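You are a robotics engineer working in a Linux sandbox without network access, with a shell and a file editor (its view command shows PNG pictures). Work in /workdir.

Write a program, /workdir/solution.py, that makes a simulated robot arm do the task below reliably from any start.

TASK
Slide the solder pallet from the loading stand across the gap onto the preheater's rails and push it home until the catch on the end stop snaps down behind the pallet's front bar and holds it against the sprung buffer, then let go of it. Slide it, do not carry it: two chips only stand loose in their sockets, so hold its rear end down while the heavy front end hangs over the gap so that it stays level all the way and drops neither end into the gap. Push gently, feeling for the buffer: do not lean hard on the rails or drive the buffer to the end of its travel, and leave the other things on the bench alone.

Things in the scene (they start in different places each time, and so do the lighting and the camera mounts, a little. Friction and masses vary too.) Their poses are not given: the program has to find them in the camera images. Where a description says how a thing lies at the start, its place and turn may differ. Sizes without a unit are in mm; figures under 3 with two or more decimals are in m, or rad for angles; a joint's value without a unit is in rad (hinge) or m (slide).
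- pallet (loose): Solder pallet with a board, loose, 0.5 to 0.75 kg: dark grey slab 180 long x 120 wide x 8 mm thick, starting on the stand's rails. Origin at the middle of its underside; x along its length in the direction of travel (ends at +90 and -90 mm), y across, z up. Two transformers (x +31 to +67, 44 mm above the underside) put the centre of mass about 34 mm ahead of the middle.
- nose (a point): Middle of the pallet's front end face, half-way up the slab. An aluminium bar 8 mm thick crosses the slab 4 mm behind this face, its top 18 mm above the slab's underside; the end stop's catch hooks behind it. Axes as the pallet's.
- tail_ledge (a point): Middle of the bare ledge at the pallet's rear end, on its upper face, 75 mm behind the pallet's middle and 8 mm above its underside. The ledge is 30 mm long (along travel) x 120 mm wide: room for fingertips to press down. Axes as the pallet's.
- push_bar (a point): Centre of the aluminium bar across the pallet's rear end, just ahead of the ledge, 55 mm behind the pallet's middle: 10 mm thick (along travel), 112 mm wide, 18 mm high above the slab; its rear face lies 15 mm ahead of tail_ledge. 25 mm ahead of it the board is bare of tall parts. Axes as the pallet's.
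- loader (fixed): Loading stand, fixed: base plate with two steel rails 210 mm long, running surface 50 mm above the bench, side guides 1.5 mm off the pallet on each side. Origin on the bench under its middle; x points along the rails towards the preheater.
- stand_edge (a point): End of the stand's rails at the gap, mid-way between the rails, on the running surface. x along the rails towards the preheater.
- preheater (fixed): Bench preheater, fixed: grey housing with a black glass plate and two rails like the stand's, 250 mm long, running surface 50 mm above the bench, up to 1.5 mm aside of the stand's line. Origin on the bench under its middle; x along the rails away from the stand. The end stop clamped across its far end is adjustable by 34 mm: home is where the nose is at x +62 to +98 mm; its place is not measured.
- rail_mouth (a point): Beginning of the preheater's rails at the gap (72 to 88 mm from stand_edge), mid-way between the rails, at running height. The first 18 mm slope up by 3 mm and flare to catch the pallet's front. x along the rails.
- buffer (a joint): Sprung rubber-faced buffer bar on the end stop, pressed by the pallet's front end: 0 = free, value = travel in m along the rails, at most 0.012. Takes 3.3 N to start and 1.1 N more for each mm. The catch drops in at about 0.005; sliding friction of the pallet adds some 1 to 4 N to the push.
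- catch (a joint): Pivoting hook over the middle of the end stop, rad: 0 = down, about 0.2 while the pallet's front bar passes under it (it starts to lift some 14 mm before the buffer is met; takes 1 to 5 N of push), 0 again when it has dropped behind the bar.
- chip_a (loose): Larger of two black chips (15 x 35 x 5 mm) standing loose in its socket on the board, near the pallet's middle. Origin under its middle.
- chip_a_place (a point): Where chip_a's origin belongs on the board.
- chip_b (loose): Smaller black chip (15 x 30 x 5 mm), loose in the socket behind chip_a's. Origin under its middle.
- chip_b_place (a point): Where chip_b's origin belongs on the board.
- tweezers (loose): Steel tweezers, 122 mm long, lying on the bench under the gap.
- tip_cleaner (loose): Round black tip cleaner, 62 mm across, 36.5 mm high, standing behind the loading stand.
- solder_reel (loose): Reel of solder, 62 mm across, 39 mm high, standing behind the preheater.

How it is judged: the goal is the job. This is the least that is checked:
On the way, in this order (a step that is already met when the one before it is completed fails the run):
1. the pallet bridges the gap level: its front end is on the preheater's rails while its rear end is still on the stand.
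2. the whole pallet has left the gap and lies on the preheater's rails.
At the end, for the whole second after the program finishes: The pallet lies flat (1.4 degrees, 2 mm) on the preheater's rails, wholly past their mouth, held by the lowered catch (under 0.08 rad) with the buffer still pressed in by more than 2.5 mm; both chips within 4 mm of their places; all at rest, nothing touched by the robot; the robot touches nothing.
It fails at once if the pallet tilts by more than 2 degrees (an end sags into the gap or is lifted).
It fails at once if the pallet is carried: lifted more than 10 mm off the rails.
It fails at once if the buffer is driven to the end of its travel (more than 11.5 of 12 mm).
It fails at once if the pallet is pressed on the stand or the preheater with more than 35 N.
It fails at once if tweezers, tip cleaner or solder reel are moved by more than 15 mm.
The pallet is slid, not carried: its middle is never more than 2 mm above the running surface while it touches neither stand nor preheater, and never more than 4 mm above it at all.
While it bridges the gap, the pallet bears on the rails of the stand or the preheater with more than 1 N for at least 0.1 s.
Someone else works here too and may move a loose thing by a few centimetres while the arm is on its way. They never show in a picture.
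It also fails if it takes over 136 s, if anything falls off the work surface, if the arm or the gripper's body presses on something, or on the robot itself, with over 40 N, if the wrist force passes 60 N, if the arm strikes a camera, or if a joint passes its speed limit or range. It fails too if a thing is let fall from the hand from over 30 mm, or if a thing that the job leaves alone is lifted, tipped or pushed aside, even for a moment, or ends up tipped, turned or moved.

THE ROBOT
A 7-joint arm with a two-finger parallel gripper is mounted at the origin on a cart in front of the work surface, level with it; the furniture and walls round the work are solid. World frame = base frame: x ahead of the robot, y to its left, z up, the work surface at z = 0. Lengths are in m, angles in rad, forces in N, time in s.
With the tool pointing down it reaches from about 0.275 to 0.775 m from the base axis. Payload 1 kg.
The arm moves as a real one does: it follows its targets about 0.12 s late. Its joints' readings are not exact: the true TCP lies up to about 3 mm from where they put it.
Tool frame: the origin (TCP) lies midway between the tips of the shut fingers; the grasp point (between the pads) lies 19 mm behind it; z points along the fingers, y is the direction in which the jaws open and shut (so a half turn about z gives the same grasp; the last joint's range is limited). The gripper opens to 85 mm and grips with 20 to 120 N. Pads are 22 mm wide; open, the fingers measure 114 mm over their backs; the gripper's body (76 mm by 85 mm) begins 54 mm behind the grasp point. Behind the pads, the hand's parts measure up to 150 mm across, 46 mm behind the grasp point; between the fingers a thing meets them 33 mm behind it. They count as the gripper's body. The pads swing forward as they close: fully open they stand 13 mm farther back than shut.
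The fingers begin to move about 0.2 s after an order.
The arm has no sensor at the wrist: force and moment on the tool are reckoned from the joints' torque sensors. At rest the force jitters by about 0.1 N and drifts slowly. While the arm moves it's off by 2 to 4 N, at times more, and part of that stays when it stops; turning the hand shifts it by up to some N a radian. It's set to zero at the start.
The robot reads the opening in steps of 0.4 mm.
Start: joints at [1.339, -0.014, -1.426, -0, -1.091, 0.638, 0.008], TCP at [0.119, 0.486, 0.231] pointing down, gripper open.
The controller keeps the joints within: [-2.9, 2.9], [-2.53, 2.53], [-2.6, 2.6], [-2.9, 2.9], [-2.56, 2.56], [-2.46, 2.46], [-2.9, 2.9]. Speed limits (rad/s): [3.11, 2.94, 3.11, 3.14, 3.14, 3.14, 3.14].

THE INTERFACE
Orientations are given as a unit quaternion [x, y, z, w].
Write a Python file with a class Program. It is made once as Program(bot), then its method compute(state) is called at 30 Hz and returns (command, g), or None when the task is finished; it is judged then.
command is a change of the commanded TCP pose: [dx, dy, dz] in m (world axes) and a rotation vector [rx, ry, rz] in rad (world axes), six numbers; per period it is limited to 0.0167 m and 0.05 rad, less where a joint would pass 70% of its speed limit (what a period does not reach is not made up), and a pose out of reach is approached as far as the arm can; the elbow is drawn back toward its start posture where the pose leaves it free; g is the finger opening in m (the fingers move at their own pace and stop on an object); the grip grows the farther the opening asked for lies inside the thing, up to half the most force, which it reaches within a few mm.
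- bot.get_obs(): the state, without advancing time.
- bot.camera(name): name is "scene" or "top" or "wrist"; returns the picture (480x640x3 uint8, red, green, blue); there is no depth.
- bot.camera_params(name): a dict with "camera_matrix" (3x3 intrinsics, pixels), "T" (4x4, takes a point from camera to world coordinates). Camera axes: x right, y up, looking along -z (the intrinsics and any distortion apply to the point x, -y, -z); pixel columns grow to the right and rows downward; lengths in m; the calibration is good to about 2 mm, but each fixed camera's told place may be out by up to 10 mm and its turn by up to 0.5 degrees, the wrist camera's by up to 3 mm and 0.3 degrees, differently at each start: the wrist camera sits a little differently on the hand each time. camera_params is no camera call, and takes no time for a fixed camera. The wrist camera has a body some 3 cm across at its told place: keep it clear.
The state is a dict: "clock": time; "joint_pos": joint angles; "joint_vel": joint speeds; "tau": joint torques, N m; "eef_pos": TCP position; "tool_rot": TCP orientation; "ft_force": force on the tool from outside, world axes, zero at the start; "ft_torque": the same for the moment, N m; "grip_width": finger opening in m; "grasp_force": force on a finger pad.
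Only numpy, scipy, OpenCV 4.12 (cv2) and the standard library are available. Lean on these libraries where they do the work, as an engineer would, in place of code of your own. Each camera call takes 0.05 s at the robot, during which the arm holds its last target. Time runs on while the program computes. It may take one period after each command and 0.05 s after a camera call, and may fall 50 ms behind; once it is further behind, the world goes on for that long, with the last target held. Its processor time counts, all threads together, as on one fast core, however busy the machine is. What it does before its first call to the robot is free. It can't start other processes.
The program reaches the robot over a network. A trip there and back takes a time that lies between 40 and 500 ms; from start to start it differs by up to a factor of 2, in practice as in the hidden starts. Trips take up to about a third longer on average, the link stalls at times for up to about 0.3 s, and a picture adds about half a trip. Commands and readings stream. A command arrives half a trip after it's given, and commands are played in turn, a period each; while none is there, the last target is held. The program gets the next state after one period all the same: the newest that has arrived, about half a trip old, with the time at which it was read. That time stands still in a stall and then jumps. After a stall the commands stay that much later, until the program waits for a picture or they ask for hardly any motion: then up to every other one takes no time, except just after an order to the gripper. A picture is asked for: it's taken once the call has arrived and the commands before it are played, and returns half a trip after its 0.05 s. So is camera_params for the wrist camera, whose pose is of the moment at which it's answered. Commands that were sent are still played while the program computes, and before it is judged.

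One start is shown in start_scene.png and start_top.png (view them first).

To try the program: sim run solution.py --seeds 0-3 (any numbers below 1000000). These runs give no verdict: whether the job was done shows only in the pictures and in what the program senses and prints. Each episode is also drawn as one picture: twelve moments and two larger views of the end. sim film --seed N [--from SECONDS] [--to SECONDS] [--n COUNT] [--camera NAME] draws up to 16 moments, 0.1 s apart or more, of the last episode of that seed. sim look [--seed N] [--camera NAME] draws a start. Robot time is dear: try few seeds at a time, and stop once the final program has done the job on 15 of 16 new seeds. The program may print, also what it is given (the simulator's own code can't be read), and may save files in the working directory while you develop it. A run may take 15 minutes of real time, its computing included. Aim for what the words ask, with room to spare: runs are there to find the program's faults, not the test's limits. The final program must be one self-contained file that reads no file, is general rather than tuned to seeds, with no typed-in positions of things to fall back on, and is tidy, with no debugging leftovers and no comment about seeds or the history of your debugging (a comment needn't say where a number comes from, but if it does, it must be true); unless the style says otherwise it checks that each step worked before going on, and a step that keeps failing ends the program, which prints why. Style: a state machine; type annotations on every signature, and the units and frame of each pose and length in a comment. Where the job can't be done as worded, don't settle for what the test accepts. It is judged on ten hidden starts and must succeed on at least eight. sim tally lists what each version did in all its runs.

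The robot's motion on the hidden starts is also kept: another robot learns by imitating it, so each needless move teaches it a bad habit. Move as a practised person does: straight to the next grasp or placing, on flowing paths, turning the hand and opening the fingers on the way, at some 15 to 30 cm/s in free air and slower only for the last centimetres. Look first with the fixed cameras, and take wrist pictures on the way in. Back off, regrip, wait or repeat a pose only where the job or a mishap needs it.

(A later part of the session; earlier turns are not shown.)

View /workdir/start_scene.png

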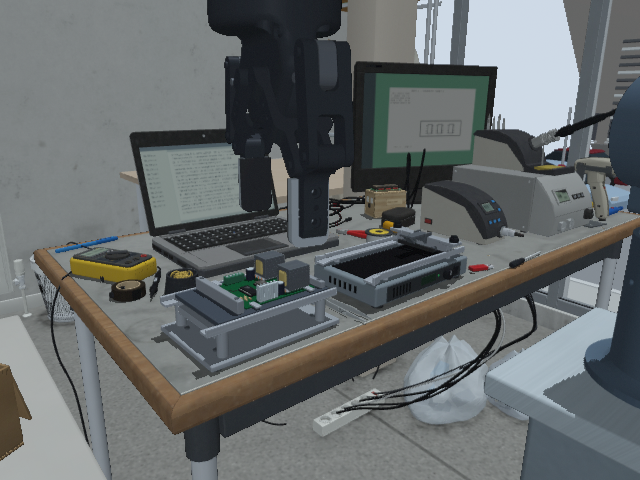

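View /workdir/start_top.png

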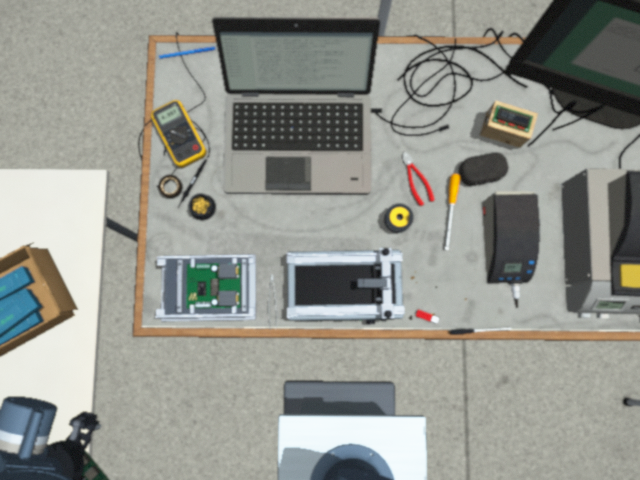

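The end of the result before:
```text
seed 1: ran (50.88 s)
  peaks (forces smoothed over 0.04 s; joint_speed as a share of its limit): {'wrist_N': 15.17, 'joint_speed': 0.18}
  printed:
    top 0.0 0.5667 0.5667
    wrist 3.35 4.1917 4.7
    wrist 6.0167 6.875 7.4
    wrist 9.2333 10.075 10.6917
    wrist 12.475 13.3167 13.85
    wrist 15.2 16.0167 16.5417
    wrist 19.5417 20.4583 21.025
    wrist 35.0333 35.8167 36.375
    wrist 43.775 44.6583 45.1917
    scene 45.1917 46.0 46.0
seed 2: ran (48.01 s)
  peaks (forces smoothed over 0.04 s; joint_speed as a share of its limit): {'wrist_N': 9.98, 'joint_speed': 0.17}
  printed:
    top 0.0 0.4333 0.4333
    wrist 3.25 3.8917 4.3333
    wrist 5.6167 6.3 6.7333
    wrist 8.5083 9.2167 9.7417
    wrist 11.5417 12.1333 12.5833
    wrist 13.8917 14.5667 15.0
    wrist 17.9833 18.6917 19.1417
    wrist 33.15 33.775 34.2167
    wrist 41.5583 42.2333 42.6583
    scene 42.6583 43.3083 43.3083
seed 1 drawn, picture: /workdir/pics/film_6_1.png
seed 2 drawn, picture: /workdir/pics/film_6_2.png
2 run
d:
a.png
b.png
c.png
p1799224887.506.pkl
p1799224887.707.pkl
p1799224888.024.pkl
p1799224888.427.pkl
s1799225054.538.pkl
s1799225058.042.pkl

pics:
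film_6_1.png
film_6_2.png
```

```bash
cd /workdir; python3 -c "import matplotlib; print(matplotlib.__version__)"; cat > dev/v2.py <<'E'
import pickle,glob,cv2,numpy as np
from scipy.spatial.transform import Rotation as R
np.set_printoptions(precision=4,suppress=True,linewidth=170)
for k,f in enumerate(sorted(glob.glob('d/s*.pkl'))):
    log,pics,c,e=pickle.load(open(f,'rb'))
    ims=[p[1] for p in pics[1:]]
    cv2.imwrite(f'd/w{k}.png',np.vstack([np.hstack(ims[i:i+3]) for i in (0,3,6)])[...,::-1])
    for n,im,p,o,o2 in pics[1:3]:
        H=np.eye(4);H[:3,:3]=R.from_quat(o['tool_rot']).as_matrix();H[:3,3]=o['eef_pos']
        print(np.linalg.inv(H)@p['T'])
    for i,(t,p,s) in enumerate(log):
        if t and i%(8 if t!='air' else 15)==0: print(t,round(s['clock'],2),p*1000,(s['eef_pos']-p)*1000,s['ft_force'].round(2),s['ft_torque'].round(2))
E
python3 dev/v2.py
```

View /workdir/d/w0.png

```text
[[-0.0002  0.9644  0.2646  0.0671]
 [ 1.     -0.0001  0.0009 -0.0027]
 [ 0.0009  0.2646 -0.9644 -0.143 ]
 [ 0.      0.      0.      1.    ]]
[[ 0.      0.9643  0.2648  0.067 ]
 [ 1.     -0.0003  0.0012 -0.003 ]
 [ 0.0012  0.2648 -0.9643 -0.1428]
 [ 0.      0.      0.      1.    ]]
air 17.98 [491.9747 364.1676 120.    ] [ 0.1219 -3.9585  0.6782] [ 0.08  0.43 -0.04] [0.02 0.01 0.  ]
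air 19.63 [492.9749 334.1843 120.    ] [-1.1224 32.4556  0.4567] [0.4  0.31 0.4 ] [-0.02 -0.02  0.02]
air 20.13 [493.9751 304.2009 120.    ] [-0.9329 34.5525  0.7261] [-0.05  0.31 -1.2 ] [-0.    0.09  0.02]
air 20.64 [494.9754 274.2176 120.    ] [-1.0545 33.7868  0.6509] [ 0.37  0.   -0.99] [0.   0.09 0.  ]
air 21.13 [495.9756 244.2343 120.    ] [-1.1973 36.273   0.5689] [ 0.3   1.22 -0.65] [-0.05  0.07  0.1 ]
air 21.62 [496.9758 214.251  120.    ] [-1.0398 36.5317  0.63  ] [ 0.63  0.05 -0.16] [ 0.    0.03 -0.  ]
air 22.12 [497.976  184.2676 120.    ] [-1.0367 36.522   0.6356] [ 1.26 -0.45 -0.05] [ 0.02  0.05 -0.03]
air 22.64 [498.9762 154.2843 120.    ] [-1.0082 35.5066  0.6329] [ 0.   -1.21 -0.5 ] [ 0.05  0.05 -0.09]
air 23.13 [499.9765 124.301  120.    ] [-1.03   35.9948  0.634 ] [-0.34 -0.4   1.05] [ 0.01 -0.08 -0.04]
air 23.62 [500.9767  94.3177 120.    ] [-1.0503 36.4821  0.629 ] [-0.34  0.38  0.27] [-0.03 -0.04  0.02]
air 24.12 [501.9186  66.0834 120.    ] [-0.9943 34.7257  0.633 ] [0.56 0.49 1.23] [-0.03 -0.07  0.04]
air 24.64 [502.0436  62.3355 120.    ] [-0.1073  7.524   0.621 ] [ 0.71 -0.82  0.92] [-0.   -0.05 -0.03]
air 25.06 [502.1686  58.5876 120.    ] [-0.0402  5.4295  0.6094] [ 0.48 -0.9   0.33] [ 0.04 -0.01 -0.07]
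air 25.64 [502.2936  54.8396 120.    ] [-0.0047  5.091   0.6244] [ 0.22 -0.67  0.1 ] [ 0.02 -0.   -0.05]
air 26.12 [502.4187  51.0917 120.    ] [-0.1867  5.4961  0.601 ] [ 0.98 -0.98  0.17] [ 0.04  0.03 -0.06]
air 26.64 [502.5437  47.3438 120.    ] [-0.1765  5.3132  0.6017] [ 0.21 -1.82 -0.35] [ 0.07  0.02 -0.14]
air 27.1 [502.6687  43.5959 120.    ] [-0.0184  5.6435  0.6088] [-0.18 -1.83 -0.02] [ 0.08 -0.01 -0.14]
air 27.64 [502.7937  39.848  120.    ] [0.0062 5.3311 0.617 ] [-0.17 -1.85  0.23] [ 0.08 -0.02 -0.15]
air 28.13 [502.9104  36.3499 120.    ] [0.0229 5.1437 0.6235] [ 0.29 -1.09  0.09] [ 0.04 -0.   -0.08]
air 28.64 [502.9104  36.3499 120.    ] [0.1608 1.3337 0.6263] [ 0.77 -1.29  0.3 ] [ 0.05  0.01 -0.09]
down 31.15 [492.0747 361.1692 109.8501] [  1.593  -90.4973   3.2998] [ 0.21 -1.58 -0.01] [-0.02  0.02 -0.08]
down 31.42 [492.0747 361.1692 100.064 ] [  2.2463 -47.1811  12.6496] [0.44 1.1  0.21] [-0.    0.    0.07]
down 31.67 [492.0747 361.1692  82.4273] [  0.1291 -11.5673  27.9883] [0.09 0.36 0.11] [ 0.02 -0.01  0.  ]
down 31.94 [492.0747 361.1692  67.4074] [ 0.1313  0.2961 42.8522] [ 0.08  0.67 -0.38] [-0.03  0.02  0.05]
down 32.2 [492.0747 361.1692  64.    ] [ 1.7966  1.522  39.8905] [0.16 0.74 0.15] [-0.02 -0.    0.05]
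down 32.48 [492.0747 361.1692  64.    ] [-0.0617  0.1388 18.2782] [-1.24 -0.28  0.14] [ 0.01 -0.06 -0.03]
down 32.75 [492.0747 361.1692  64.    ] [ 0.0695 -0.092   3.3304] [-0.58 -0.34  0.33] [-0.   -0.08 -0.02]
down 33.0 [492.0747 361.1692  64.    ] [0.0512 0.2804 0.5383] [-0.37 -0.08  0.41] [ 0.   -0.05 -0.01]
touch 34.35 [492.0747 361.1692  63.75  ] [-0.2481  0.0588  0.2153] [-0.16 -0.36  0.11] [ 0.02 -0.01 -0.03]
touch 34.61 [492.0747 361.1692  63.35  ] [-0.287   0.0297  0.5998] [-0.17 -0.37 -0.  ] [ 0.01 -0.01 -0.03]
touch 34.83 [492.0747 361.1692  62.95  ] [-0.3004  0.0219  1.0029] [-0.17 -0.4   0.08] [ 0.02 -0.01 -0.03]
touch 35.15 [492.0747 361.1692  62.55  ] [-0.0258  0.2217  1.3943] [-0.21 -0.53  0.05] [ 0.01 -0.   -0.03]
touch 35.4 [492.0747 361.1692  62.15  ] [-0.0582  0.1977  1.1273] [ 0.2  -0.57 -0.1 ] [ 0.02  0.01 -0.04]
touch 35.67 [492.0747 361.1692  61.75  ] [0.0853 0.2993 1.4202] [ 0.28 -0.48 -0.17] [ 0.02  0.02 -0.04]
touch 35.95 [492.0747 361.1692  61.35  ] [0.0363 0.2748 1.4924] [ 0.57 -0.63 -0.19] [ 0.02  0.04 -0.05]
touch 36.17 [492.0747 361.1692  60.95  ] [0.111  0.3254 1.6845] [ 0.39 -0.39 -0.2 ] [ 0.01  0.03 -0.02]
touch 36.48 [492.0747 361.1692  60.55  ] [0.2033 0.3959 1.7688] [ 0.17 -0.45 -0.09] [ 0.02  0.01 -0.03]
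touch 36.75 [492.0747 361.1692  60.15  ] [0.2854 0.4519 1.8733] [ 0.31 -0.55 -0.09] [ 0.02  0.01 -0.04]
touch 37.02 [492.0747 361.1692  59.75  ] [0.3521 0.5062 1.9904] [ 0.3  -0.5  -0.05] [ 0.02  0.01 -0.04]
touch 37.29 [492.0747 361.1692  59.35  ] [0.4261 0.5569 2.1032] [ 0.36 -0.35 -0.01] [ 0.01  0.01 -0.02]
touch 37.56 [492.0747 361.1692  58.95  ] [0.4907 0.6093 2.2445] [ 0.32 -0.19  0.08] [ 0.01 -0.   -0.02]
touch 37.81 [492.0747 361.1692  58.55  ] [-0.1113  0.1548  1.6019] [ 0.69 -0.29  0.17] [ 0.01  0.01 -0.02]
touch 38.09 [492.0747 361.1692  58.15  ] [0.0857 0.3078 1.6835] [ 0.62 -0.45  0.35] [ 0.01  0.   -0.03]
touch 38.33 [492.0747 361.1692  57.75  ] [0.1027 0.3187 1.5434] [ 0.63 -0.42  0.27] [ 0.01 -0.   -0.02]
touch 38.61 [492.0747 361.1692  57.35  ] [0.0716 0.2969 1.3971] [ 0.46 -0.48  0.34] [ 0.02 -0.01 -0.04]
touch 38.87 [492.0747 361.1692  56.95  ] [0.1031 0.3156 1.4889] [ 0.5  -0.34  0.5 ] [ 0.01 -0.02 -0.02]
touch 39.16 [492.0747 361.1692  56.55  ] [0.0941 0.3185 1.45  ] [ 0.47 -0.19  0.32] [ 0.   -0.01 -0.02]
touch 39.41 [492.0747 361.1692  56.15  ] [0.0975 0.3148 1.4799] [ 0.41 -0.55  0.33] [ 0.02 -0.01 -0.04]
touch 39.66 [492.0747 361.1692  55.75  ] [0.1029 0.3157 1.516 ] [ 0.3  -0.78  1.37] [-0.01  0.03 -0.04]
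touch 39.94 [492.0747 361.1692  55.35  ] [0.1115 0.3261 1.9074] [-0.63 -1.32  2.4 ] [-0.14  0.19 -0.04]
touch 40.19 [492.0747 361.1692  55.25  ] [0.1225 0.3318 1.9645] [-1.68 -2.44  9.01] [-0.32  0.4  -0.05]
touch 40.47 [492.0747 361.1692  55.25  ] [0.127  0.3283 1.965 ] [-1.73 -2.46  8.96] [-0.32  0.4  -0.05]
touch 40.73 [492.0747 361.1692  55.25  ] [0.1244 0.3303 1.9622] [-1.63 -2.45  8.99] [-0.32  0.4  -0.05]
touch 41.0 [492.0747 361.1692  55.25  ] [0.1319 0.334  1.964 ] [-2.02 -2.77  9.3 ] [-0.37  0.47 -0.05]
touch 41.27 [492.0747 361.1692  55.25  ] [0.1363 0.3367 1.9645] [-2.27 -3.04  9.48] [-0.43  0.52 -0.05]
touch 41.56 [492.0747 361.1692  55.3167] [0.1377 0.3394 1.898 ] [-2.31 -3.    9.41] [-0.43  0.52 -0.05]
touch 43.53 [492.0747 361.1692  55.85  ] [0.1343 0.3319 1.3605] [-2.28 -3.02  9.44] [-0.42  0.52 -0.05]
touch 43.8 [492.0747 361.1692  56.3833] [0.1355 0.3343 0.8303] [-2.36 -2.97  9.45] [-0.42  0.52 -0.05]
touch 44.08 [492.0747 361.1692  56.9167] [0.1343 0.34   0.2974] [-2.28 -2.98  9.45] [-0.42  0.52 -0.05]
touch 44.36 [492.0747 361.1692  57.45  ] [ 0.1394  0.3359 -0.2327] [-2.35 -2.98  9.45] [-0.42  0.52 -0.06]
touch 44.63 [492.0747 361.1692  57.9833] [ 0.1357  0.3348 -0.7702] [-2.29 -2.92  9.46] [-0.43  0.52 -0.05]
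touch 44.87 [492.0747 361.1692  58.5167] [ 0.1337  0.3381 -1.3045] [-2.31 -2.95  9.53] [-0.42  0.52 -0.04]
touch 45.16 [492.0747 361.1692  59.05  ] [ 0.1359  0.34   -1.8347] [-2.34 -2.94  9.41] [-0.43  0.52 -0.05]
touch 45.43 [492.0747 361.1692  59.25  ] [ 0.1349  0.3327 -2.0361] [-2.39 -2.94  9.47] [-0.43  0.52 -0.05]
touch 45.7 [492.0747 361.1692  59.25  ] [ 0.1377  0.3344 -2.037 ] [-2.33 -2.91  9.41] [-0.42  0.52 -0.05]
touch 45.98 [492.0747 361.1692  59.25  ] [ 0.1363  0.3353 -2.0363] [-2.4  -3.    9.46] [-0.42  0.52 -0.05]
touch 46.22 [492.0747 361.1692  59.25  ] [ 0.1362  0.3359 -2.0369] [-2.37 -3.01  9.48] [-0.42  0.52 -0.05]
[[-0.0005  0.9641  0.2654  0.0668]
 [ 1.     -0.0001  0.0021 -0.0028]
 [ 0.002   0.2654 -0.9641 -0.1422]
 [ 0.      0.      0.      1.    ]]
[[ 0.      0.9643  0.2648  0.067 ]
 [ 1.     -0.0003  0.0012 -0.003 ]
 [ 0.0012  0.2648 -0.9643 -0.1428]
 [ 0.      0.      0.      1.    ]]
air 19.54 [468.8068 329.266  120.    ] [ 0.1422 -9.9435  1.266 ] [ 1.63  0.98 -0.61] [-0.01 -0.04 -0.12]
air 21.54 [470.8832 299.338  120.    ] [-2.2618 32.4087  0.5044] [ 1.06  0.44 -0.32] [-0.01 -0.02 -0.08]
air 22.03 [472.9595 269.4099 120.    ] [-2.9042 41.9765  0.2166] [ 0.99  1.62 -0.93] [-0.03 -0.01 -0.05]
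air 22.52 [475.0358 239.4818 120.    ] [-2.8944 43.176   0.6679] [1.25 1.79 0.84] [ 0.11 -0.05 -0.07]
air 23.02 [477.1121 209.5538 120.    ] [-2.9478 43.6869  0.6343] [1.4  3.34 0.88] [ 0.16 -0.05 -0.04]
air 23.54 [479.1884 179.6257 120.    ] [-2.7273 41.9492  0.6363] [1.94 3.11 0.3 ] [ 0.1  -0.05 -0.1 ]
air 24.02 [481.2647 149.6976 120.    ] [-2.7967 42.931   0.6361] [ 1.87  2.6  -0.49] [ 0.02 -0.04 -0.1 ]
air 24.53 [483.341  119.7696 120.    ] [-2.7683 42.4193  0.6328] [ 1.35  2.66 -0.22] [ 0.05 -0.04 -0.06]
air 25.02 [485.4173  89.8415 120.    ] [-2.8081 42.9095  0.6267] [2.23 2.11 0.06] [ 0.06 -0.06 -0.13]
air 25.54 [487.4936  59.9135 120.    ] [-2.8223 42.8855  0.6253] [ 1.95  2.44 -0.44] [ 0.04 -0.05 -0.11]
air 26.02 [489.4488  31.7312 120.    ] [-2.7745 42.1398  0.6261] [ 2.53  1.8  -0.36] [ 0.01 -0.05 -0.18]
air 26.52 [489.7084  27.9902 120.    ] [-1.0055 16.4521  0.6223] [ 1.99  1.53 -1.02] [-0.05 -0.04 -0.13]
air 27.04 [489.9679  24.2492 120.    ] [-0.3106  5.7348  0.5894] [1.83 1.49 0.03] [ 0.04 -0.05 -0.12]
air 27.5 [490.2274  20.5082 120.    ] [-0.3649  5.8114  0.5848] [ 1.56  1.23 -0.69] [-0.03 -0.03 -0.11]
air 27.98 [490.487   16.7672 120.    ] [-0.4601  6.1873  0.5718] [ 1.72  1.83 -0.36] [ 0.01 -0.03 -0.1 ]
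air 28.54 [490.7465  13.0262 120.    ] [-0.1833  5.7619  0.6226] [ 2.09  1.17 -0.48] [-0.01 -0.05 -0.14]
air 29.04 [491.006    9.2851 120.    ] [-0.4377  5.7524  0.661 ] [ 2.52  1.94 -0.88] [-0.03 -0.06 -0.17]
air 29.51 [491.2656   5.5441 120.    ] [-0.5636  6.0016  0.6844] [ 2.4   2.29 -0.55] [ 0.01 -0.05 -0.15]
air 30.02 [491.5078   2.0525 120.    ] [-0.687   5.6862  0.705 ] [ 2.07  1.88 -0.74] [-0.   -0.04 -0.14]
air 30.51 [491.5078   2.0525 120.    ] [-0.1662  2.0123  0.5758] [ 2.26  2.89 -0.69] [ 0.02 -0.04 -0.13]
down 33.04 [469.0145 326.2732 109.8501] [  5.2264 -87.4561   2.4865] [0.44 1.59 0.39] [ 0.09 -0.02 -0.01]
down 33.28 [469.0145 326.2732 100.064 ] [  1.8473 -40.2723  10.7971] [1.45 1.62 0.77] [ 0.12 -0.05 -0.08]
down 33.57 [469.0145 326.2732  82.4273] [ 0.377  -5.6537 28.1106] [0.55 1.82 0.05] [ 0.07 -0.02 -0.03]
down 33.83 [469.0145 326.2732  67.4074] [ 0.3243  0.3277 42.4533] [ 0.81  1.55 -0.29] [ 0.   -0.02 -0.04]
down 34.1 [469.0145 326.2732  64.    ] [ 1.1682  0.9149 33.9048] [1.7  1.58 0.16] [ 0.05 -0.04 -0.12]
down 34.37 [469.0145 326.2732  64.    ] [-0.0211  0.1385 13.9249] [1.3  0.94 0.72] [ 0.1  -0.05 -0.09]
down 34.63 [469.0145 326.2732  64.    ] [-0.2798  0.3079  1.6557] [1.18 1.63 1.26] [ 0.15 -0.06 -0.07]
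down 34.88 [469.0145 326.2732  64.    ] [0.1005 0.2392 0.5502] [1.13 1.45 0.96] [ 0.11 -0.05 -0.07]
touch 36.54 [469.0145 326.2732  63.75  ] [-0.1806  0.0476  0.2975] [0.85 1.48 0.85] [ 0.09 -0.04 -0.05]
touch 36.8 [469.0145 326.2732  63.35  ] [-0.2007  0.029   0.6921] [0.89 1.38 0.82] [ 0.1  -0.04 -0.05]
touch 37.02 [469.0145 326.2732  62.95  ] [-0.2125  0.0254  1.0907] [0.99 1.33 0.78] [ 0.1  -0.04 -0.05]
touch 37.34 [469.0145 326.2732  62.55  ] [0.0043 0.1772 1.4863] [1.   1.39 0.66] [ 0.09 -0.04 -0.06]
touch 37.61 [469.0145 326.2732  62.15  ] [0.033  0.1954 1.4565] [1.03 1.39 0.62] [ 0.08 -0.04 -0.05]
touch 37.87 [469.0145 326.2732  61.75  ] [0.1294 0.263  1.6204] [0.93 1.42 0.42] [ 0.08 -0.04 -0.05]
touch 38.13 [469.0145 326.2732  61.35  ] [0.2226 0.3277 1.8569] [1.15 1.54 0.42] [ 0.08 -0.04 -0.06]
touch 38.41 [469.0145 326.2732  60.95  ] [0.3021 0.3857 1.9458] [1.39 1.28 0.44] [ 0.07 -0.05 -0.09]
touch 38.66 [469.0145 326.2732  60.55  ] [0.3697 0.4305 2.1069] [1.39 1.38 0.49] [ 0.07 -0.05 -0.09]
touch 38.92 [469.0145 326.2732  60.15  ] [0.4351 0.4794 2.249 ] [1.41 1.42 0.48] [ 0.08 -0.05 -0.1 ]
touch 39.18 [469.0145 326.2732  59.75  ] [0.4998 0.5276 2.3894] [1.48 1.55 0.72] [ 0.09 -0.06 -0.1 ]
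touch 39.45 [469.0145 326.2732  59.35  ] [-0.1624  0.0548  1.6795] [1.27 1.56 0.5 ] [ 0.09 -0.05 -0.08]
touch 39.73 [469.0145 326.2732  58.95  ] [0.0241 0.1887 1.6354] [1.36 1.8  0.47] [ 0.09 -0.04 -0.09]
touch 39.99 [469.0145 326.2732  58.55  ] [0.0948 0.2399 1.6576] [1.19 1.67 0.54] [ 0.08 -0.05 -0.06]
touch 40.27 [469.0145 326.2732  58.15  ] [0.1045 0.2484 1.6606] [1.12 1.55 0.45] [ 0.08 -0.04 -0.05]
touch 40.53 [469.0145 326.2732  57.75  ] [0.1194 0.2563 1.607 ] [1.02 1.89 0.57] [ 0.09 -0.05 -0.05]
touch 40.8 [469.0145 326.2732  57.35  ] [0.1283 0.2641 1.6241] [1.17 1.91 0.52] [ 0.1  -0.05 -0.06]
touch 41.08 [469.0145 326.2732  56.95  ] [0.1254 0.2592 1.6128] [1.26 1.91 0.64] [ 0.1  -0.05 -0.07]
touch 41.27 [469.0145 326.2732  56.55  ] [0.1259 0.2615 1.7129] [1.47 1.91 0.75] [ 0.11 -0.05 -0.09]
touch 41.59 [469.0145 326.2732  56.15  ] [0.1277 0.2593 1.6497] [1.2  2.04 0.73] [ 0.12 -0.05 -0.06]
touch 41.88 [469.0145 326.2732  55.75  ] [0.1449 0.2673 1.6407] [1.23 1.84 0.93] [ 0.12 -0.05 -0.06]
touch 42.12 [469.0145 326.2732  55.35  ] [0.0618 0.3864 1.9546] [1.47 0.93 2.97] [-0.11 -0.11 -0.06]
touch 42.41 [469.0145 326.2732  55.1   ] [0.0889 0.4035 2.1263] [-0.12 -0.29 10.07] [-0.38  0.21 -0.07]
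touch 42.66 [469.0145 326.2732  55.1   ] [0.0886 0.4005 2.1223] [-0.12 -0.27 10.02] [-0.38  0.2  -0.07]
touch 42.93 [469.0145 326.2732  55.1   ] [0.1049 0.4103 2.065 ] [-0.95 -0.89 15.46] [-0.51  0.35 -0.06]
touch 43.19 [469.0145 326.2732  55.1   ] [0.1028 0.4051 2.057 ] [-0.95 -0.87 15.55] [-0.51  0.35 -0.06]
touch 43.47 [469.0145 326.2732  55.1   ] [0.1075 0.4091 2.0636] [-0.97 -0.86 15.56] [-0.51  0.36 -0.06]
touch 43.72 [469.0145 326.2732  55.1   ] [0.1021 0.4103 2.0619] [-0.9  -0.83 15.52] [-0.52  0.35 -0.06]
touch 46.2 [469.0145 326.2732  55.5   ] [0.1105 0.4109 1.6708] [-1.   -0.94 15.41] [-0.53  0.35 -0.06]
touch 46.47 [469.0145 326.2732  56.0333] [0.1041 0.4072 1.1266] [-0.99 -0.84 15.61] [-0.52  0.36 -0.06]
touch 46.73 [469.0145 326.2732  56.5667] [0.1052 0.4116 0.5989] [-0.96 -1.01 15.51] [-0.52  0.35 -0.06]
touch 47.0 [469.0145 326.2732  57.1   ] [0.1063 0.4078 0.0685] [-0.95 -0.92 15.54] [-0.52  0.36 -0.06]
touch 47.24 [469.0145 326.2732  57.6333] [ 0.1026  0.4066 -0.4724] [-0.96 -0.95 15.52] [-0.52  0.36 -0.06]
touch 47.52 [469.0145 326.2732  58.1667] [ 0.1036  0.4117 -1.0004] [-1.03 -0.92 15.51] [-0.52  0.36 -0.06]
touch 47.77 [469.0145 326.2732  58.7   ] [ 0.1002  0.4097 -1.5371] [-0.98 -0.92 15.49] [-0.52  0.36 -0.07]
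touch 48.06 [469.0145 326.2732  59.1   ] [ 0.1036  0.4117 -1.9357] [-0.99 -0.97 15.5 ] [-0.52  0.36 -0.07]
touch 48.33 [469.0145 326.2732  59.1   ] [ 0.1069  0.4111 -1.9311] [-0.87 -0.95 15.54] [-0.52  0.36 -0.07]
touch 48.58 [469.0145 326.2732  59.1   ] [ 0.105   0.4109 -1.9331] [-0.93 -0.94 15.55] [-0.53  0.36 -0.06]
touch 48.86 [469.0145 326.2732  59.1   ] [ 0.1014  0.4085 -1.9362] [-0.93 -0.94 15.46] [-0.53  0.35 -0.06]
Traceback (most recent call last):
  File "<string>", line 1, in <module>
    import matplotlib; print(matplotlib.__version__)
    ^^^^^^^^^^^^^^^^^
ModuleNotFoundError: No module named 'matplotlib'
```

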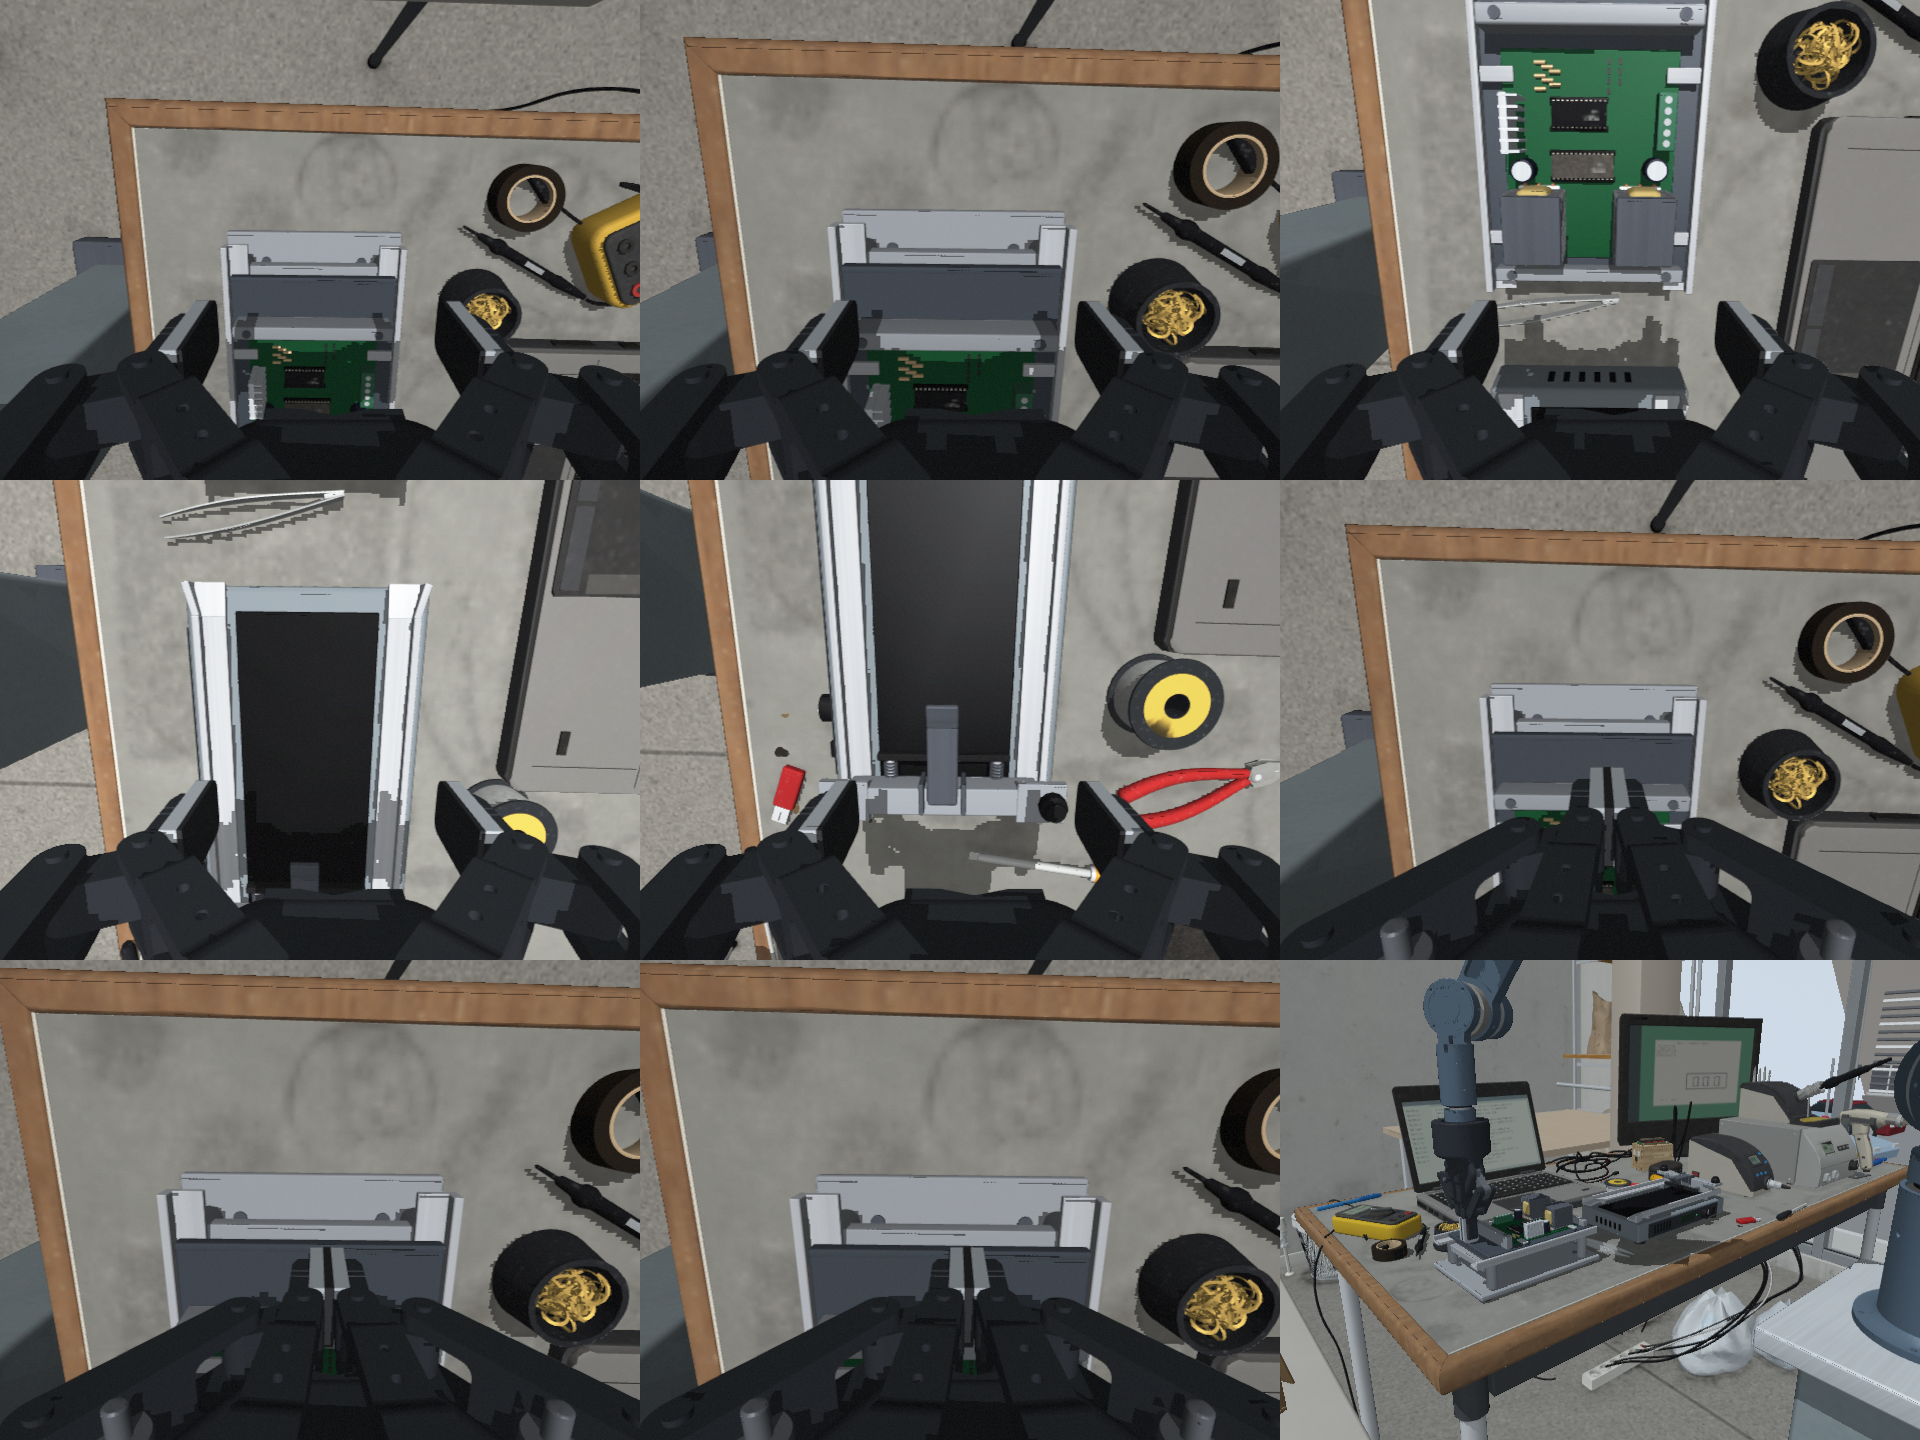

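```bash
cd /workdir; cat > dev/v3.py <<'E'
import pickle,glob,cv2,numpy as np
np.set_printoptions(precision=2,suppress=True,linewidth=200)
log,pics,c,e=pickle.load(open(sorted(glob.glob('d/s*.pkl'))[1],'rb'))
L=[l for l in log if l[0]=='touch']; q0=L[0][2]['joint_pos']
for t,p,s in L[::3]: print(round(s['clock'],2),round(p[2]*1000,2),s['eef_pos']*1000,(s['joint_pos']-q0)*1000,s['ft_force'],s['tau'][:3])
print(q0)
E
python3 dev/v3.py
```

```text
35.03 63.95 [469.18 326.57  64.54] [0. 0. 0. 0. 0. 0. 0.] [1.1  1.37 0.91] [  7.09 -23.25  19.85]
36.51 63.8 [468.84 326.32  64.05] [-0.01  0.75  0.01 -0.   -1.15 -0.75 -0.  ] [0.9  1.4  0.76] [  5.96 -21.66  28.6 ]
36.61 63.65 [468.82 326.31  64.04] [-0.    0.76  0.01 -0.   -1.18 -0.75  0.  ] [0.82 1.42 0.79] [  5.85 -21.76  29.27]
36.7 63.5 [468.82 326.31  64.04] [-0.    0.75  0.01  0.   -1.21 -0.75 -0.  ] [0.89 1.45 0.84] [  5.69 -21.71  29.87]
36.8 63.35 [468.81 326.3   64.04] [-0.    0.75  0.01 -0.   -1.22 -0.75 -0.  ] [0.89 1.38 0.82] [  5.76 -21.72  30.38]
36.88 63.2 [468.81 326.3   64.05] [ 0.    0.75  0.01  0.   -1.24 -0.74 -0.01] [0.9  1.34 0.79] [  5.63 -21.72  30.97]
36.98 63.05 [468.81 326.3   64.04] [-0.    0.75  0.01 -0.01 -1.25 -0.75 -0.  ] [0.97 1.32 0.79] [  5.65 -21.42  31.57]
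37.05 62.9 [468.81 326.3   64.04] [-0.01  0.75  0.   -0.   -1.24 -0.75 -0.  ] [0.99 1.35 0.84] [  5.67 -21.2   31.75]
37.21 62.75 [468.93 326.38  64.05] [-0.    0.75  0.01 -0.01 -1.24 -1.22 -0.01] [1.1  1.38 0.78] [  5.48 -20.78  32.35]
37.31 62.6 [469.   326.44  64.04] [-0.    0.76  0.01 -0.01 -1.24 -1.53 -0.  ] [1.02 1.37 0.66] [  5.36 -20.4   32.54]
37.41 62.45 [469.08 326.49  64.04] [-0.01  0.75  0.01 -0.   -1.24 -1.8  -0.  ] [1.05 1.41 0.62] [  5.32 -19.53  32.69]
37.48 62.3 [469.12 326.51  64.03] [-0.01  0.79  0.02 -0.01 -1.23 -1.96 -0.  ] [1.12 1.38 0.7 ] [  5.26 -19.92  32.67]
37.61 62.15 [469.05 326.47  63.61] [-0.    1.52  0.01 -0.   -1.24 -2.25  0.  ] [1.03 1.39 0.62] [  5.22 -22.11  32.58]
37.69 62.0 [469.05 326.47  63.46] [-0.    1.77  0.01 -0.01 -1.24 -2.43 -0.  ] [1.11 1.31 0.48] [  5.1  -22.01  32.54]
37.8 61.85 [469.1  326.51  63.4 ] [ 0.    1.87  0.01  0.   -1.24 -2.73 -0.  ] [1.09 1.43 0.61] [  5.15 -21.6   31.97]
37.91 61.7 [469.15 326.55  63.35] [-0.    1.97  0.01  0.   -1.24 -3.01 -0.01] [1.08 1.52 0.53] [  4.92 -21.75  31.5 ]
38.01 61.55 [469.19 326.57  63.31] [-0.    2.03  0.01 -0.   -1.25 -3.2  -0.  ] [1.12 1.49 0.48] [  4.82 -21.6   31.08]
38.1 61.4 [469.22 326.59  63.23] [-0.    2.16  0.   -0.   -1.24 -3.41 -0.  ] [1.13 1.48 0.51] [  4.73 -21.64  30.64]
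38.2 61.25 [469.26 326.62  63.13] [-0.    2.35  0.01 -0.   -1.25 -3.7  -0.  ] [1.18 1.51 0.48] [  4.79 -21.72  29.8 ]
38.3 61.1 [469.29 326.64  63.  ] [-0.    2.57  0.01  0.   -1.24 -3.95 -0.  ] [1.27 1.48 0.47] [  4.82 -21.88  28.94]
38.41 60.95 [469.32 326.66  62.9 ] [-0.    2.76  0.01 -0.   -1.24 -4.2   0.  ] [1.39 1.28 0.44] [  4.8  -21.76  27.96]
38.5 60.8 [469.34 326.68  62.81] [-0.    2.9   0.01  0.   -1.24 -4.41 -0.  ] [1.32 1.24 0.38] [  4.71 -21.85  27.06]
38.6 60.65 [469.37 326.7   62.71] [-0.    3.08  0.01 -0.   -1.24 -4.64 -0.  ] [1.32 1.44 0.42] [  4.59 -21.83  25.77]
38.69 60.5 [469.39 326.71  62.62] [-0.01  3.24  0.    0.   -1.24 -4.85 -0.01] [1.44 1.39 0.44] [  4.53 -21.72  24.52]
38.76 60.35 [469.4  326.72  62.55] [-0.    3.35  0.    0.01 -1.24 -5.   -0.01] [1.45 1.42 0.68] [  4.52 -21.73  23.55]
38.88 60.2 [469.44 326.74  62.43] [-0.    3.57  0.01 -0.01 -1.25 -5.28 -0.  ] [1.45 1.42 0.56] [  4.41 -21.74  21.76]
39.01 60.05 [469.47 326.77  62.3 ] [-0.    3.79  0.   -0.   -1.24 -5.55 -0.25] [1.44 1.41 0.59] [  4.38 -21.82  19.73]
39.09 59.9 [469.49 326.78  62.23] [-0.    3.93  0.01  0.   -1.25 -5.74 -0.24] [1.5  1.51 0.64] [  4.33 -21.69  18.2 ]
39.18 59.75 [469.51 326.8   62.14] [ 0.    4.08  0.01  0.   -1.24 -5.94 -0.24] [1.48 1.55 0.72] [  4.2  -21.65  16.42]
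39.3 59.6 [469.24 326.61  61.68] [-0.    4.26 -0.73 -0.   -1.24 -6.19 -0.25] [1.57 1.54 0.57] [  4.06 -21.65  17.78]
39.38 59.45 [468.99 326.42  61.28] [-0.01  4.41 -1.37 -0.   -1.25 -6.34 -0.24] [1.68 1.62 0.55] [  4.16 -21.76  18.04]
39.48 59.3 [468.82 326.32  60.97] [ 0.    4.6  -1.8  -0.   -1.24 -6.55 -0.25] [1.38 1.61 0.49] [  3.85 -21.84  18.  ]
39.59 59.15 [468.81 326.3   60.81] [-0.01  4.76 -1.94 -0.   -1.21 -6.77 -0.25] [1.35 1.62 0.65] [  3.9  -21.48  17.66]
39.67 59.0 [469.01 326.45  60.69] [-0.    4.91 -2.08  0.   -0.55 -7.02 -0.25] [1.35 1.72 0.66] [  3.66 -21.7   17.71]
39.81 58.85 [469.05 326.47  60.47] [-0.01  5.15 -2.31 -0.   -0.22 -7.26 -0.24] [1.37 1.78 0.46] [  3.6  -21.93  17.8 ]
39.85 58.7 [469.07 326.48  60.41] [-0.01  5.21 -2.37 -0.01 -0.14 -7.34 -0.24] [1.28 1.7  0.33] [  3.59 -21.85  17.92]
39.99 58.55 [469.11 326.51  60.21] [-0.    5.44 -2.54 -0.    0.1  -7.64 -0.25] [1.19 1.67 0.54] [  3.49 -21.71  17.78]
40.1 58.4 [469.12 326.52  60.04] [ 0.    5.62 -2.68  0.    0.25 -7.85 -0.24] [1.23 1.52 0.55] [  3.43 -21.76  17.83]
40.2 58.25 [469.13 326.52  59.89] [-0.    5.79 -2.81 -0.    0.35 -8.06 -0.24] [1.18 1.69 0.53] [  3.31 -21.83  17.87]
40.31 58.1 [469.13 326.53  59.78] [-0.    5.92 -2.9   0.    0.44 -8.21 -0.24] [1.08 1.71 0.47] [  3.12 -21.6   17.87]
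40.39 57.95 [469.15 326.54  59.64] [-0.    6.07 -3.01 -0.    0.55 -8.43 -0.24] [1.04 1.84 0.65] [  3.01 -21.6   17.67]
40.5 57.8 [469.14 326.54  59.42] [ 0.    6.32 -3.2  -0.    0.67 -8.7  -0.24] [1.05 1.78 0.63] [  2.9  -21.88  17.82]
40.6 57.65 [469.13 326.53  59.25] [-0.    6.51 -3.34  0.    0.76 -8.9  -0.25] [1.15 1.86 0.6 ] [  2.83 -21.79  17.68]
40.69 57.5 [469.14 326.53  59.12] [-0.    6.65 -3.45  0.    0.85 -9.09 -0.25] [1.1  1.84 0.67] [  2.96 -21.66  17.74]
40.8 57.35 [469.14 326.54  58.97] [ 0.    6.82 -3.56 -0.    0.95 -9.29 -0.24] [1.17 1.91 0.52] [  2.74 -21.75  17.69]
40.91 57.2 [469.14 326.54  58.82] [-0.    6.98 -3.7   0.    1.05 -9.49 -0.25] [1.33 1.97 0.68] [  2.63 -21.62  17.51]
41.0 57.05 [469.15 326.54  58.69] [-0.    7.13 -3.81 -0.    1.14 -9.67 -0.24] [1.37 1.92 0.58] [  2.61 -21.73  17.66]
41.11 56.9 [469.15 326.54  58.52] [-0.    7.32 -3.95  0.    1.25 -9.89 -0.24] [1.29 1.88 0.54] [  2.58 -21.73  17.65]
41.2 56.75 [469.14 326.54  58.38] [  0.     7.47  -4.07  -0.     1.33 -10.07  -0.24] [1.45 1.9  0.75] [  2.61 -21.67  17.56]
41.24 56.6 [469.14 326.53  58.32] [ -0.     7.54  -4.12  -0.     1.38 -10.14  -0.24] [1.34 1.91 0.57] [  2.49 -21.67  17.57]
41.41 56.45 [469.15 326.53  58.08] [ -0.01   7.81  -4.31  -0.     1.53 -10.45  -0.24] [1.3  1.96 0.7 ] [  2.29 -21.62  17.5 ]
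41.48 56.3 [469.15 326.53  57.97] [ -0.01   7.92  -4.41  -0.     1.61 -10.59  -0.24] [1.1  1.96 0.84] [  2.21 -21.63  17.52]
41.59 56.15 [469.14 326.53  57.8 ] [ -0.01   8.11  -4.56  -0.     1.72 -10.8   -0.25] [1.2  2.04 0.73] [  2.08 -21.65  17.49]
41.69 56.0 [469.14 326.54  57.66] [  0.     8.26  -4.68  -0.     1.81 -10.99  -0.24] [1.01 2.02 0.87] [  2.15 -21.62  17.54]
41.79 55.85 [469.14 326.54  57.53] [  0.     8.41  -4.79  -0.     1.9  -11.16  -0.25] [1.08 1.91 1.06] [  1.97 -21.34  17.41]
41.91 55.7 [469.1  326.62  57.33] [ -0.     8.63  -4.95   0.23   2.05 -11.43  -0.24] [1.04 1.95 0.97] [  1.91 -21.57  17.51]
42.0 55.55 [469.07 326.65  57.3 ] [ -0.02   8.67  -4.97   0.36   2.08 -11.43  -0.24] [1.53 0.9  2.99] [  1.89 -20.59  16.93]
42.11 55.4 [469.07 326.66  57.31] [ -0.02   8.66  -4.97   0.35   2.09 -11.42  -0.24] [1.5  0.95 2.97] [  1.78 -19.5   16.45]
42.19 55.25 [469.09 326.67  57.3 ] [ -0.02   8.67  -4.97   0.36   2.06 -11.53  -0.24] [0.84 0.27 3.38] [  1.65 -18.43  15.86]
42.27 55.1 [469.09 326.67  57.27] [ -0.01   8.77  -4.93   0.35   2.07 -11.52  -0.24] [0.78 0.33 6.57] [  1.65 -18.99  15.26]
42.41 55.1 [469.1  326.68  57.23] [ -0.01   8.87  -4.9    0.34   2.17 -11.47  -0.23] [-0.12 -0.29 10.07] [  1.67 -17.28  14.67]
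42.5 55.1 [469.11 326.67  57.22] [ -0.02   8.87  -4.9    0.35   2.17 -11.47  -0.24] [-0.09 -0.33 10.01] [  1.64 -16.66  14.38]
42.59 55.1 [469.11 326.67  57.23] [ -0.01   8.86  -4.9    0.35   2.17 -11.47  -0.24] [-0.15 -0.29 10.06] [  1.65 -16.3   14.23]
42.68 55.1 [469.11 326.67  57.23] [ -0.02   8.87  -4.9    0.34   2.17 -11.47  -0.23] [-0.12 -0.32  9.97] [  1.58 -15.68  13.96]
42.8 55.1 [469.12 326.68  57.23] [ -0.02   8.87  -4.91   0.35   2.22 -11.45  -0.24] [-0.44 -0.74 10.05] [  1.81 -14.85  13.59]
42.9 55.1 [469.12 326.68  57.17] [ -0.01   9.02  -4.84   0.35   2.25 -11.44  -0.24] [-0.92 -0.87 15.3 ] [  1.75 -15.45  13.27]
43.0 55.1 [469.12 326.68  57.17] [ -0.01   9.03  -4.84   0.34   2.25 -11.43  -0.24] [-0.9  -0.87 15.54] [  1.7  -14.95  13.19]
43.09 55.1 [469.12 326.68  57.16] [ -0.01   9.04  -4.84   0.34   2.26 -11.43  -0.23] [-0.94 -0.82 15.57] [  1.64 -14.94  13.19]
43.19 55.1 [469.12 326.68  57.16] [ -0.02   9.05  -4.84   0.34   2.25 -11.44  -0.23] [-0.95 -0.87 15.55] [  1.66 -14.94  13.21]
43.29 55.1 [469.12 326.68  57.16] [ -0.01   9.04  -4.85   0.34   2.25 -11.43  -0.24] [-0.97 -0.81 15.53] [  1.63 -14.91  13.17]
43.41 55.1 [469.12 326.68  57.16] [ -0.02   9.03  -4.85   0.34   2.25 -11.44  -0.24] [-0.99 -0.83 15.59] [  1.73 -14.93  13.23]
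43.5 55.1 [469.12 326.68  57.16] [ -0.02   9.04  -4.84   0.34   2.25 -11.43  -0.24] [-0.94 -0.87 15.59] [  1.73 -14.99  13.31]
43.56 55.1 [469.12 326.68  57.17] [ -0.01   9.03  -4.84   0.34   2.25 -11.43  -0.24] [-0.97 -0.83 15.57] [  1.6  -14.93  13.24]
43.68 55.1 [469.12 326.68  57.16] [ -0.01   9.04  -4.84   0.34   2.25 -11.43  -0.24] [-0.96 -0.84 15.59] [  1.67 -14.92  13.28]
43.74 55.1 [469.12 326.68  57.16] [ -0.02   9.03  -4.84   0.34   2.26 -11.43  -0.23] [-1.   -0.84 15.5 ] [  1.64 -14.79  13.26]
46.07 55.3 [469.12 326.68  57.17] [ -0.01   9.04  -4.84   0.34   2.25 -11.44  -0.23] [-1.05 -0.95 15.49] [  1.64 -14.88  13.43]
46.2 55.5 [469.12 326.68  57.17] [ -0.02   9.03  -4.84   0.34   2.26 -11.43  -0.24] [-1.   -0.94 15.41] [  1.76 -14.86  13.37]
46.29 55.7 [469.12 326.68  57.17] [ -0.01   9.03  -4.84   0.34   2.25 -11.43  -0.24] [-0.96 -0.9  15.47] [  1.72 -14.94  13.42]
46.4 55.9 [469.12 326.68  57.16] [ -0.02   9.04  -4.84   0.35   2.25 -11.44  -0.24] [-0.95 -0.88 15.5 ] [  1.69 -14.96  13.38]
46.5 56.1 [469.12 326.68  57.16] [ -0.02   9.04  -4.84   0.35   2.24 -11.43  -0.23] [-1.06 -0.94 15.45] [  1.68 -14.85  13.48]
46.6 56.3 [469.12 326.68  57.17] [ -0.02   9.04  -4.84   0.34   2.25 -11.43  -0.24] [-0.95 -0.95 15.44] [  1.62 -14.89  13.43]
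46.69 56.5 [469.12 326.68  57.16] [ -0.01   9.04  -4.84   0.34   2.25 -11.43  -0.23] [-0.94 -0.87 15.47] [  1.71 -15.58  13.67]
46.79 56.7 [469.12 326.68  57.16] [ -0.02   9.03  -4.85   0.34   2.26 -11.43  -0.23] [-1.03 -0.89 15.45] [  1.66 -16.5   14.18]
46.89 56.9 [469.12 326.68  57.16] [ -0.01   9.04  -4.84   0.35   2.25 -11.43  -0.23] [-0.96 -0.98 15.52] [  1.69 -17.43  14.71]
47.0 57.1 [469.12 326.68  57.17] [ -0.02   9.02  -4.85   0.34   2.25 -11.43  -0.23] [-0.95 -0.92 15.54] [  1.63 -18.26  15.27]
47.09 57.3 [469.12 326.68  57.17] [ -0.01   9.03  -4.84   0.34   2.25 -11.44  -0.24] [-0.91 -0.98 15.5 ] [  1.64 -19.08  15.67]
47.17 57.5 [469.12 326.68  57.16] [ -0.01   9.04  -4.84   0.34   2.25 -11.43  -0.23] [-1.08 -0.93 15.46] [  1.67 -19.65  15.83]
47.29 57.7 [469.12 326.68  57.17] [ -0.02   9.03  -4.84   0.35   2.26 -11.43  -0.24] [-1.   -0.98 15.52] [  1.71 -20.74  16.58]
47.38 57.9 [469.12 326.69  57.16] [ -0.01   9.04  -4.84   0.34   2.26 -11.43  -0.24] [-0.97 -0.96 15.52] [  1.67 -21.44  16.94]
47.5 58.1 [469.12 326.68  57.16] [ -0.01   9.03  -4.85   0.34   2.26 -11.43  -0.23] [-0.98 -0.99 15.54] [  1.6  -22.39  17.53]
47.56 58.3 [469.12 326.68  57.16] [ -0.02   9.04  -4.84   0.35   2.25 -11.43  -0.24] [-0.95 -0.9  15.41] [  1.63 -22.93  17.74]
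47.68 58.5 [469.12 326.68  57.17] [ -0.01   9.03  -4.84   0.34   2.25 -11.44  -0.24] [-1.   -0.9  15.51] [  1.74 -23.95  18.38]
47.77 58.7 [469.11 326.68  57.16] [ -0.01   9.04  -4.84   0.35   2.25 -11.43  -0.23] [-0.98 -0.92 15.49] [  1.73 -24.6   18.84]
47.9 58.9 [469.12 326.68  57.17] [ -0.02   9.03  -4.84   0.34   2.25 -11.43  -0.23] [-0.99 -0.97 15.48] [  1.65 -25.69  19.43]
47.99 59.1 [469.13 326.68  57.17] [ -0.02   9.03  -4.84   0.34   2.26 -11.43  -0.24] [-0.93 -0.97 15.43] [  1.68 -26.37  19.74]
48.08 59.1 [469.12 326.69  57.16] [ -0.01   9.04  -4.84   0.35   2.26 -11.44  -0.23] [-1.   -0.93 15.47] [  1.66 -27.02  20.13]
48.19 59.1 [469.12 326.68  57.17] [ -0.01   9.04  -4.84   0.35   2.25 -11.43  -0.23] [-0.95 -0.91 15.5 ] [  1.73 -28.03  20.6 ]
48.29 59.1 [469.12 326.68  57.16] [ -0.02   9.03  -4.85   0.34   2.25 -11.43  -0.23] [-0.94 -0.87 15.55] [  1.66 -28.75  21.14]
48.4 59.1 [469.12 326.68  57.17] [ -0.01   9.03  -4.84   0.34   2.25 -11.43  -0.23] [-0.84 -0.89 15.56] [  1.63 -29.61  21.68]
48.49 59.1 [469.12 326.69  57.17] [ -0.01   9.04  -4.84   0.35   2.25 -11.44  -0.24] [-0.99 -0.88 15.53] [  1.58 -30.38  22.04]
48.58 59.1 [469.12 326.68  57.17] [ -0.01   9.04  -4.84   0.34   2.25 -11.43  -0.24] [-0.93 -0.94 15.55] [  1.7  -31.22  22.49]
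48.68 59.1 [469.12 326.68  57.16] [ -0.01   9.04  -4.85   0.34   2.25 -11.44  -0.24] [-0.94 -0.95 15.51] [  1.68 -31.43  22.6 ]
48.79 59.1 [469.12 326.68  57.17] [ -0.01   9.03  -4.84   0.34   2.25 -11.43  -0.23] [-0.91 -0.98 15.61] [  1.72 -31.29  22.61]
48.9 59.1 [469.12 326.68  57.17] [ -0.01   9.03  -4.84   0.34   2.25 -11.43  -0.24] [-0.93 -0.9  15.63] [  1.7  -31.31  22.61]
48.96 59.1 [469.12 326.68  57.17] [ -0.01   9.03  -4.84   0.34   2.26 -11.43  -0.24] [-0.93 -0.95 15.48] [  1.7  -31.27  22.63]
[ 0.61  0.29 -1.46  0.   -0.89  0.5  -1.03]
```

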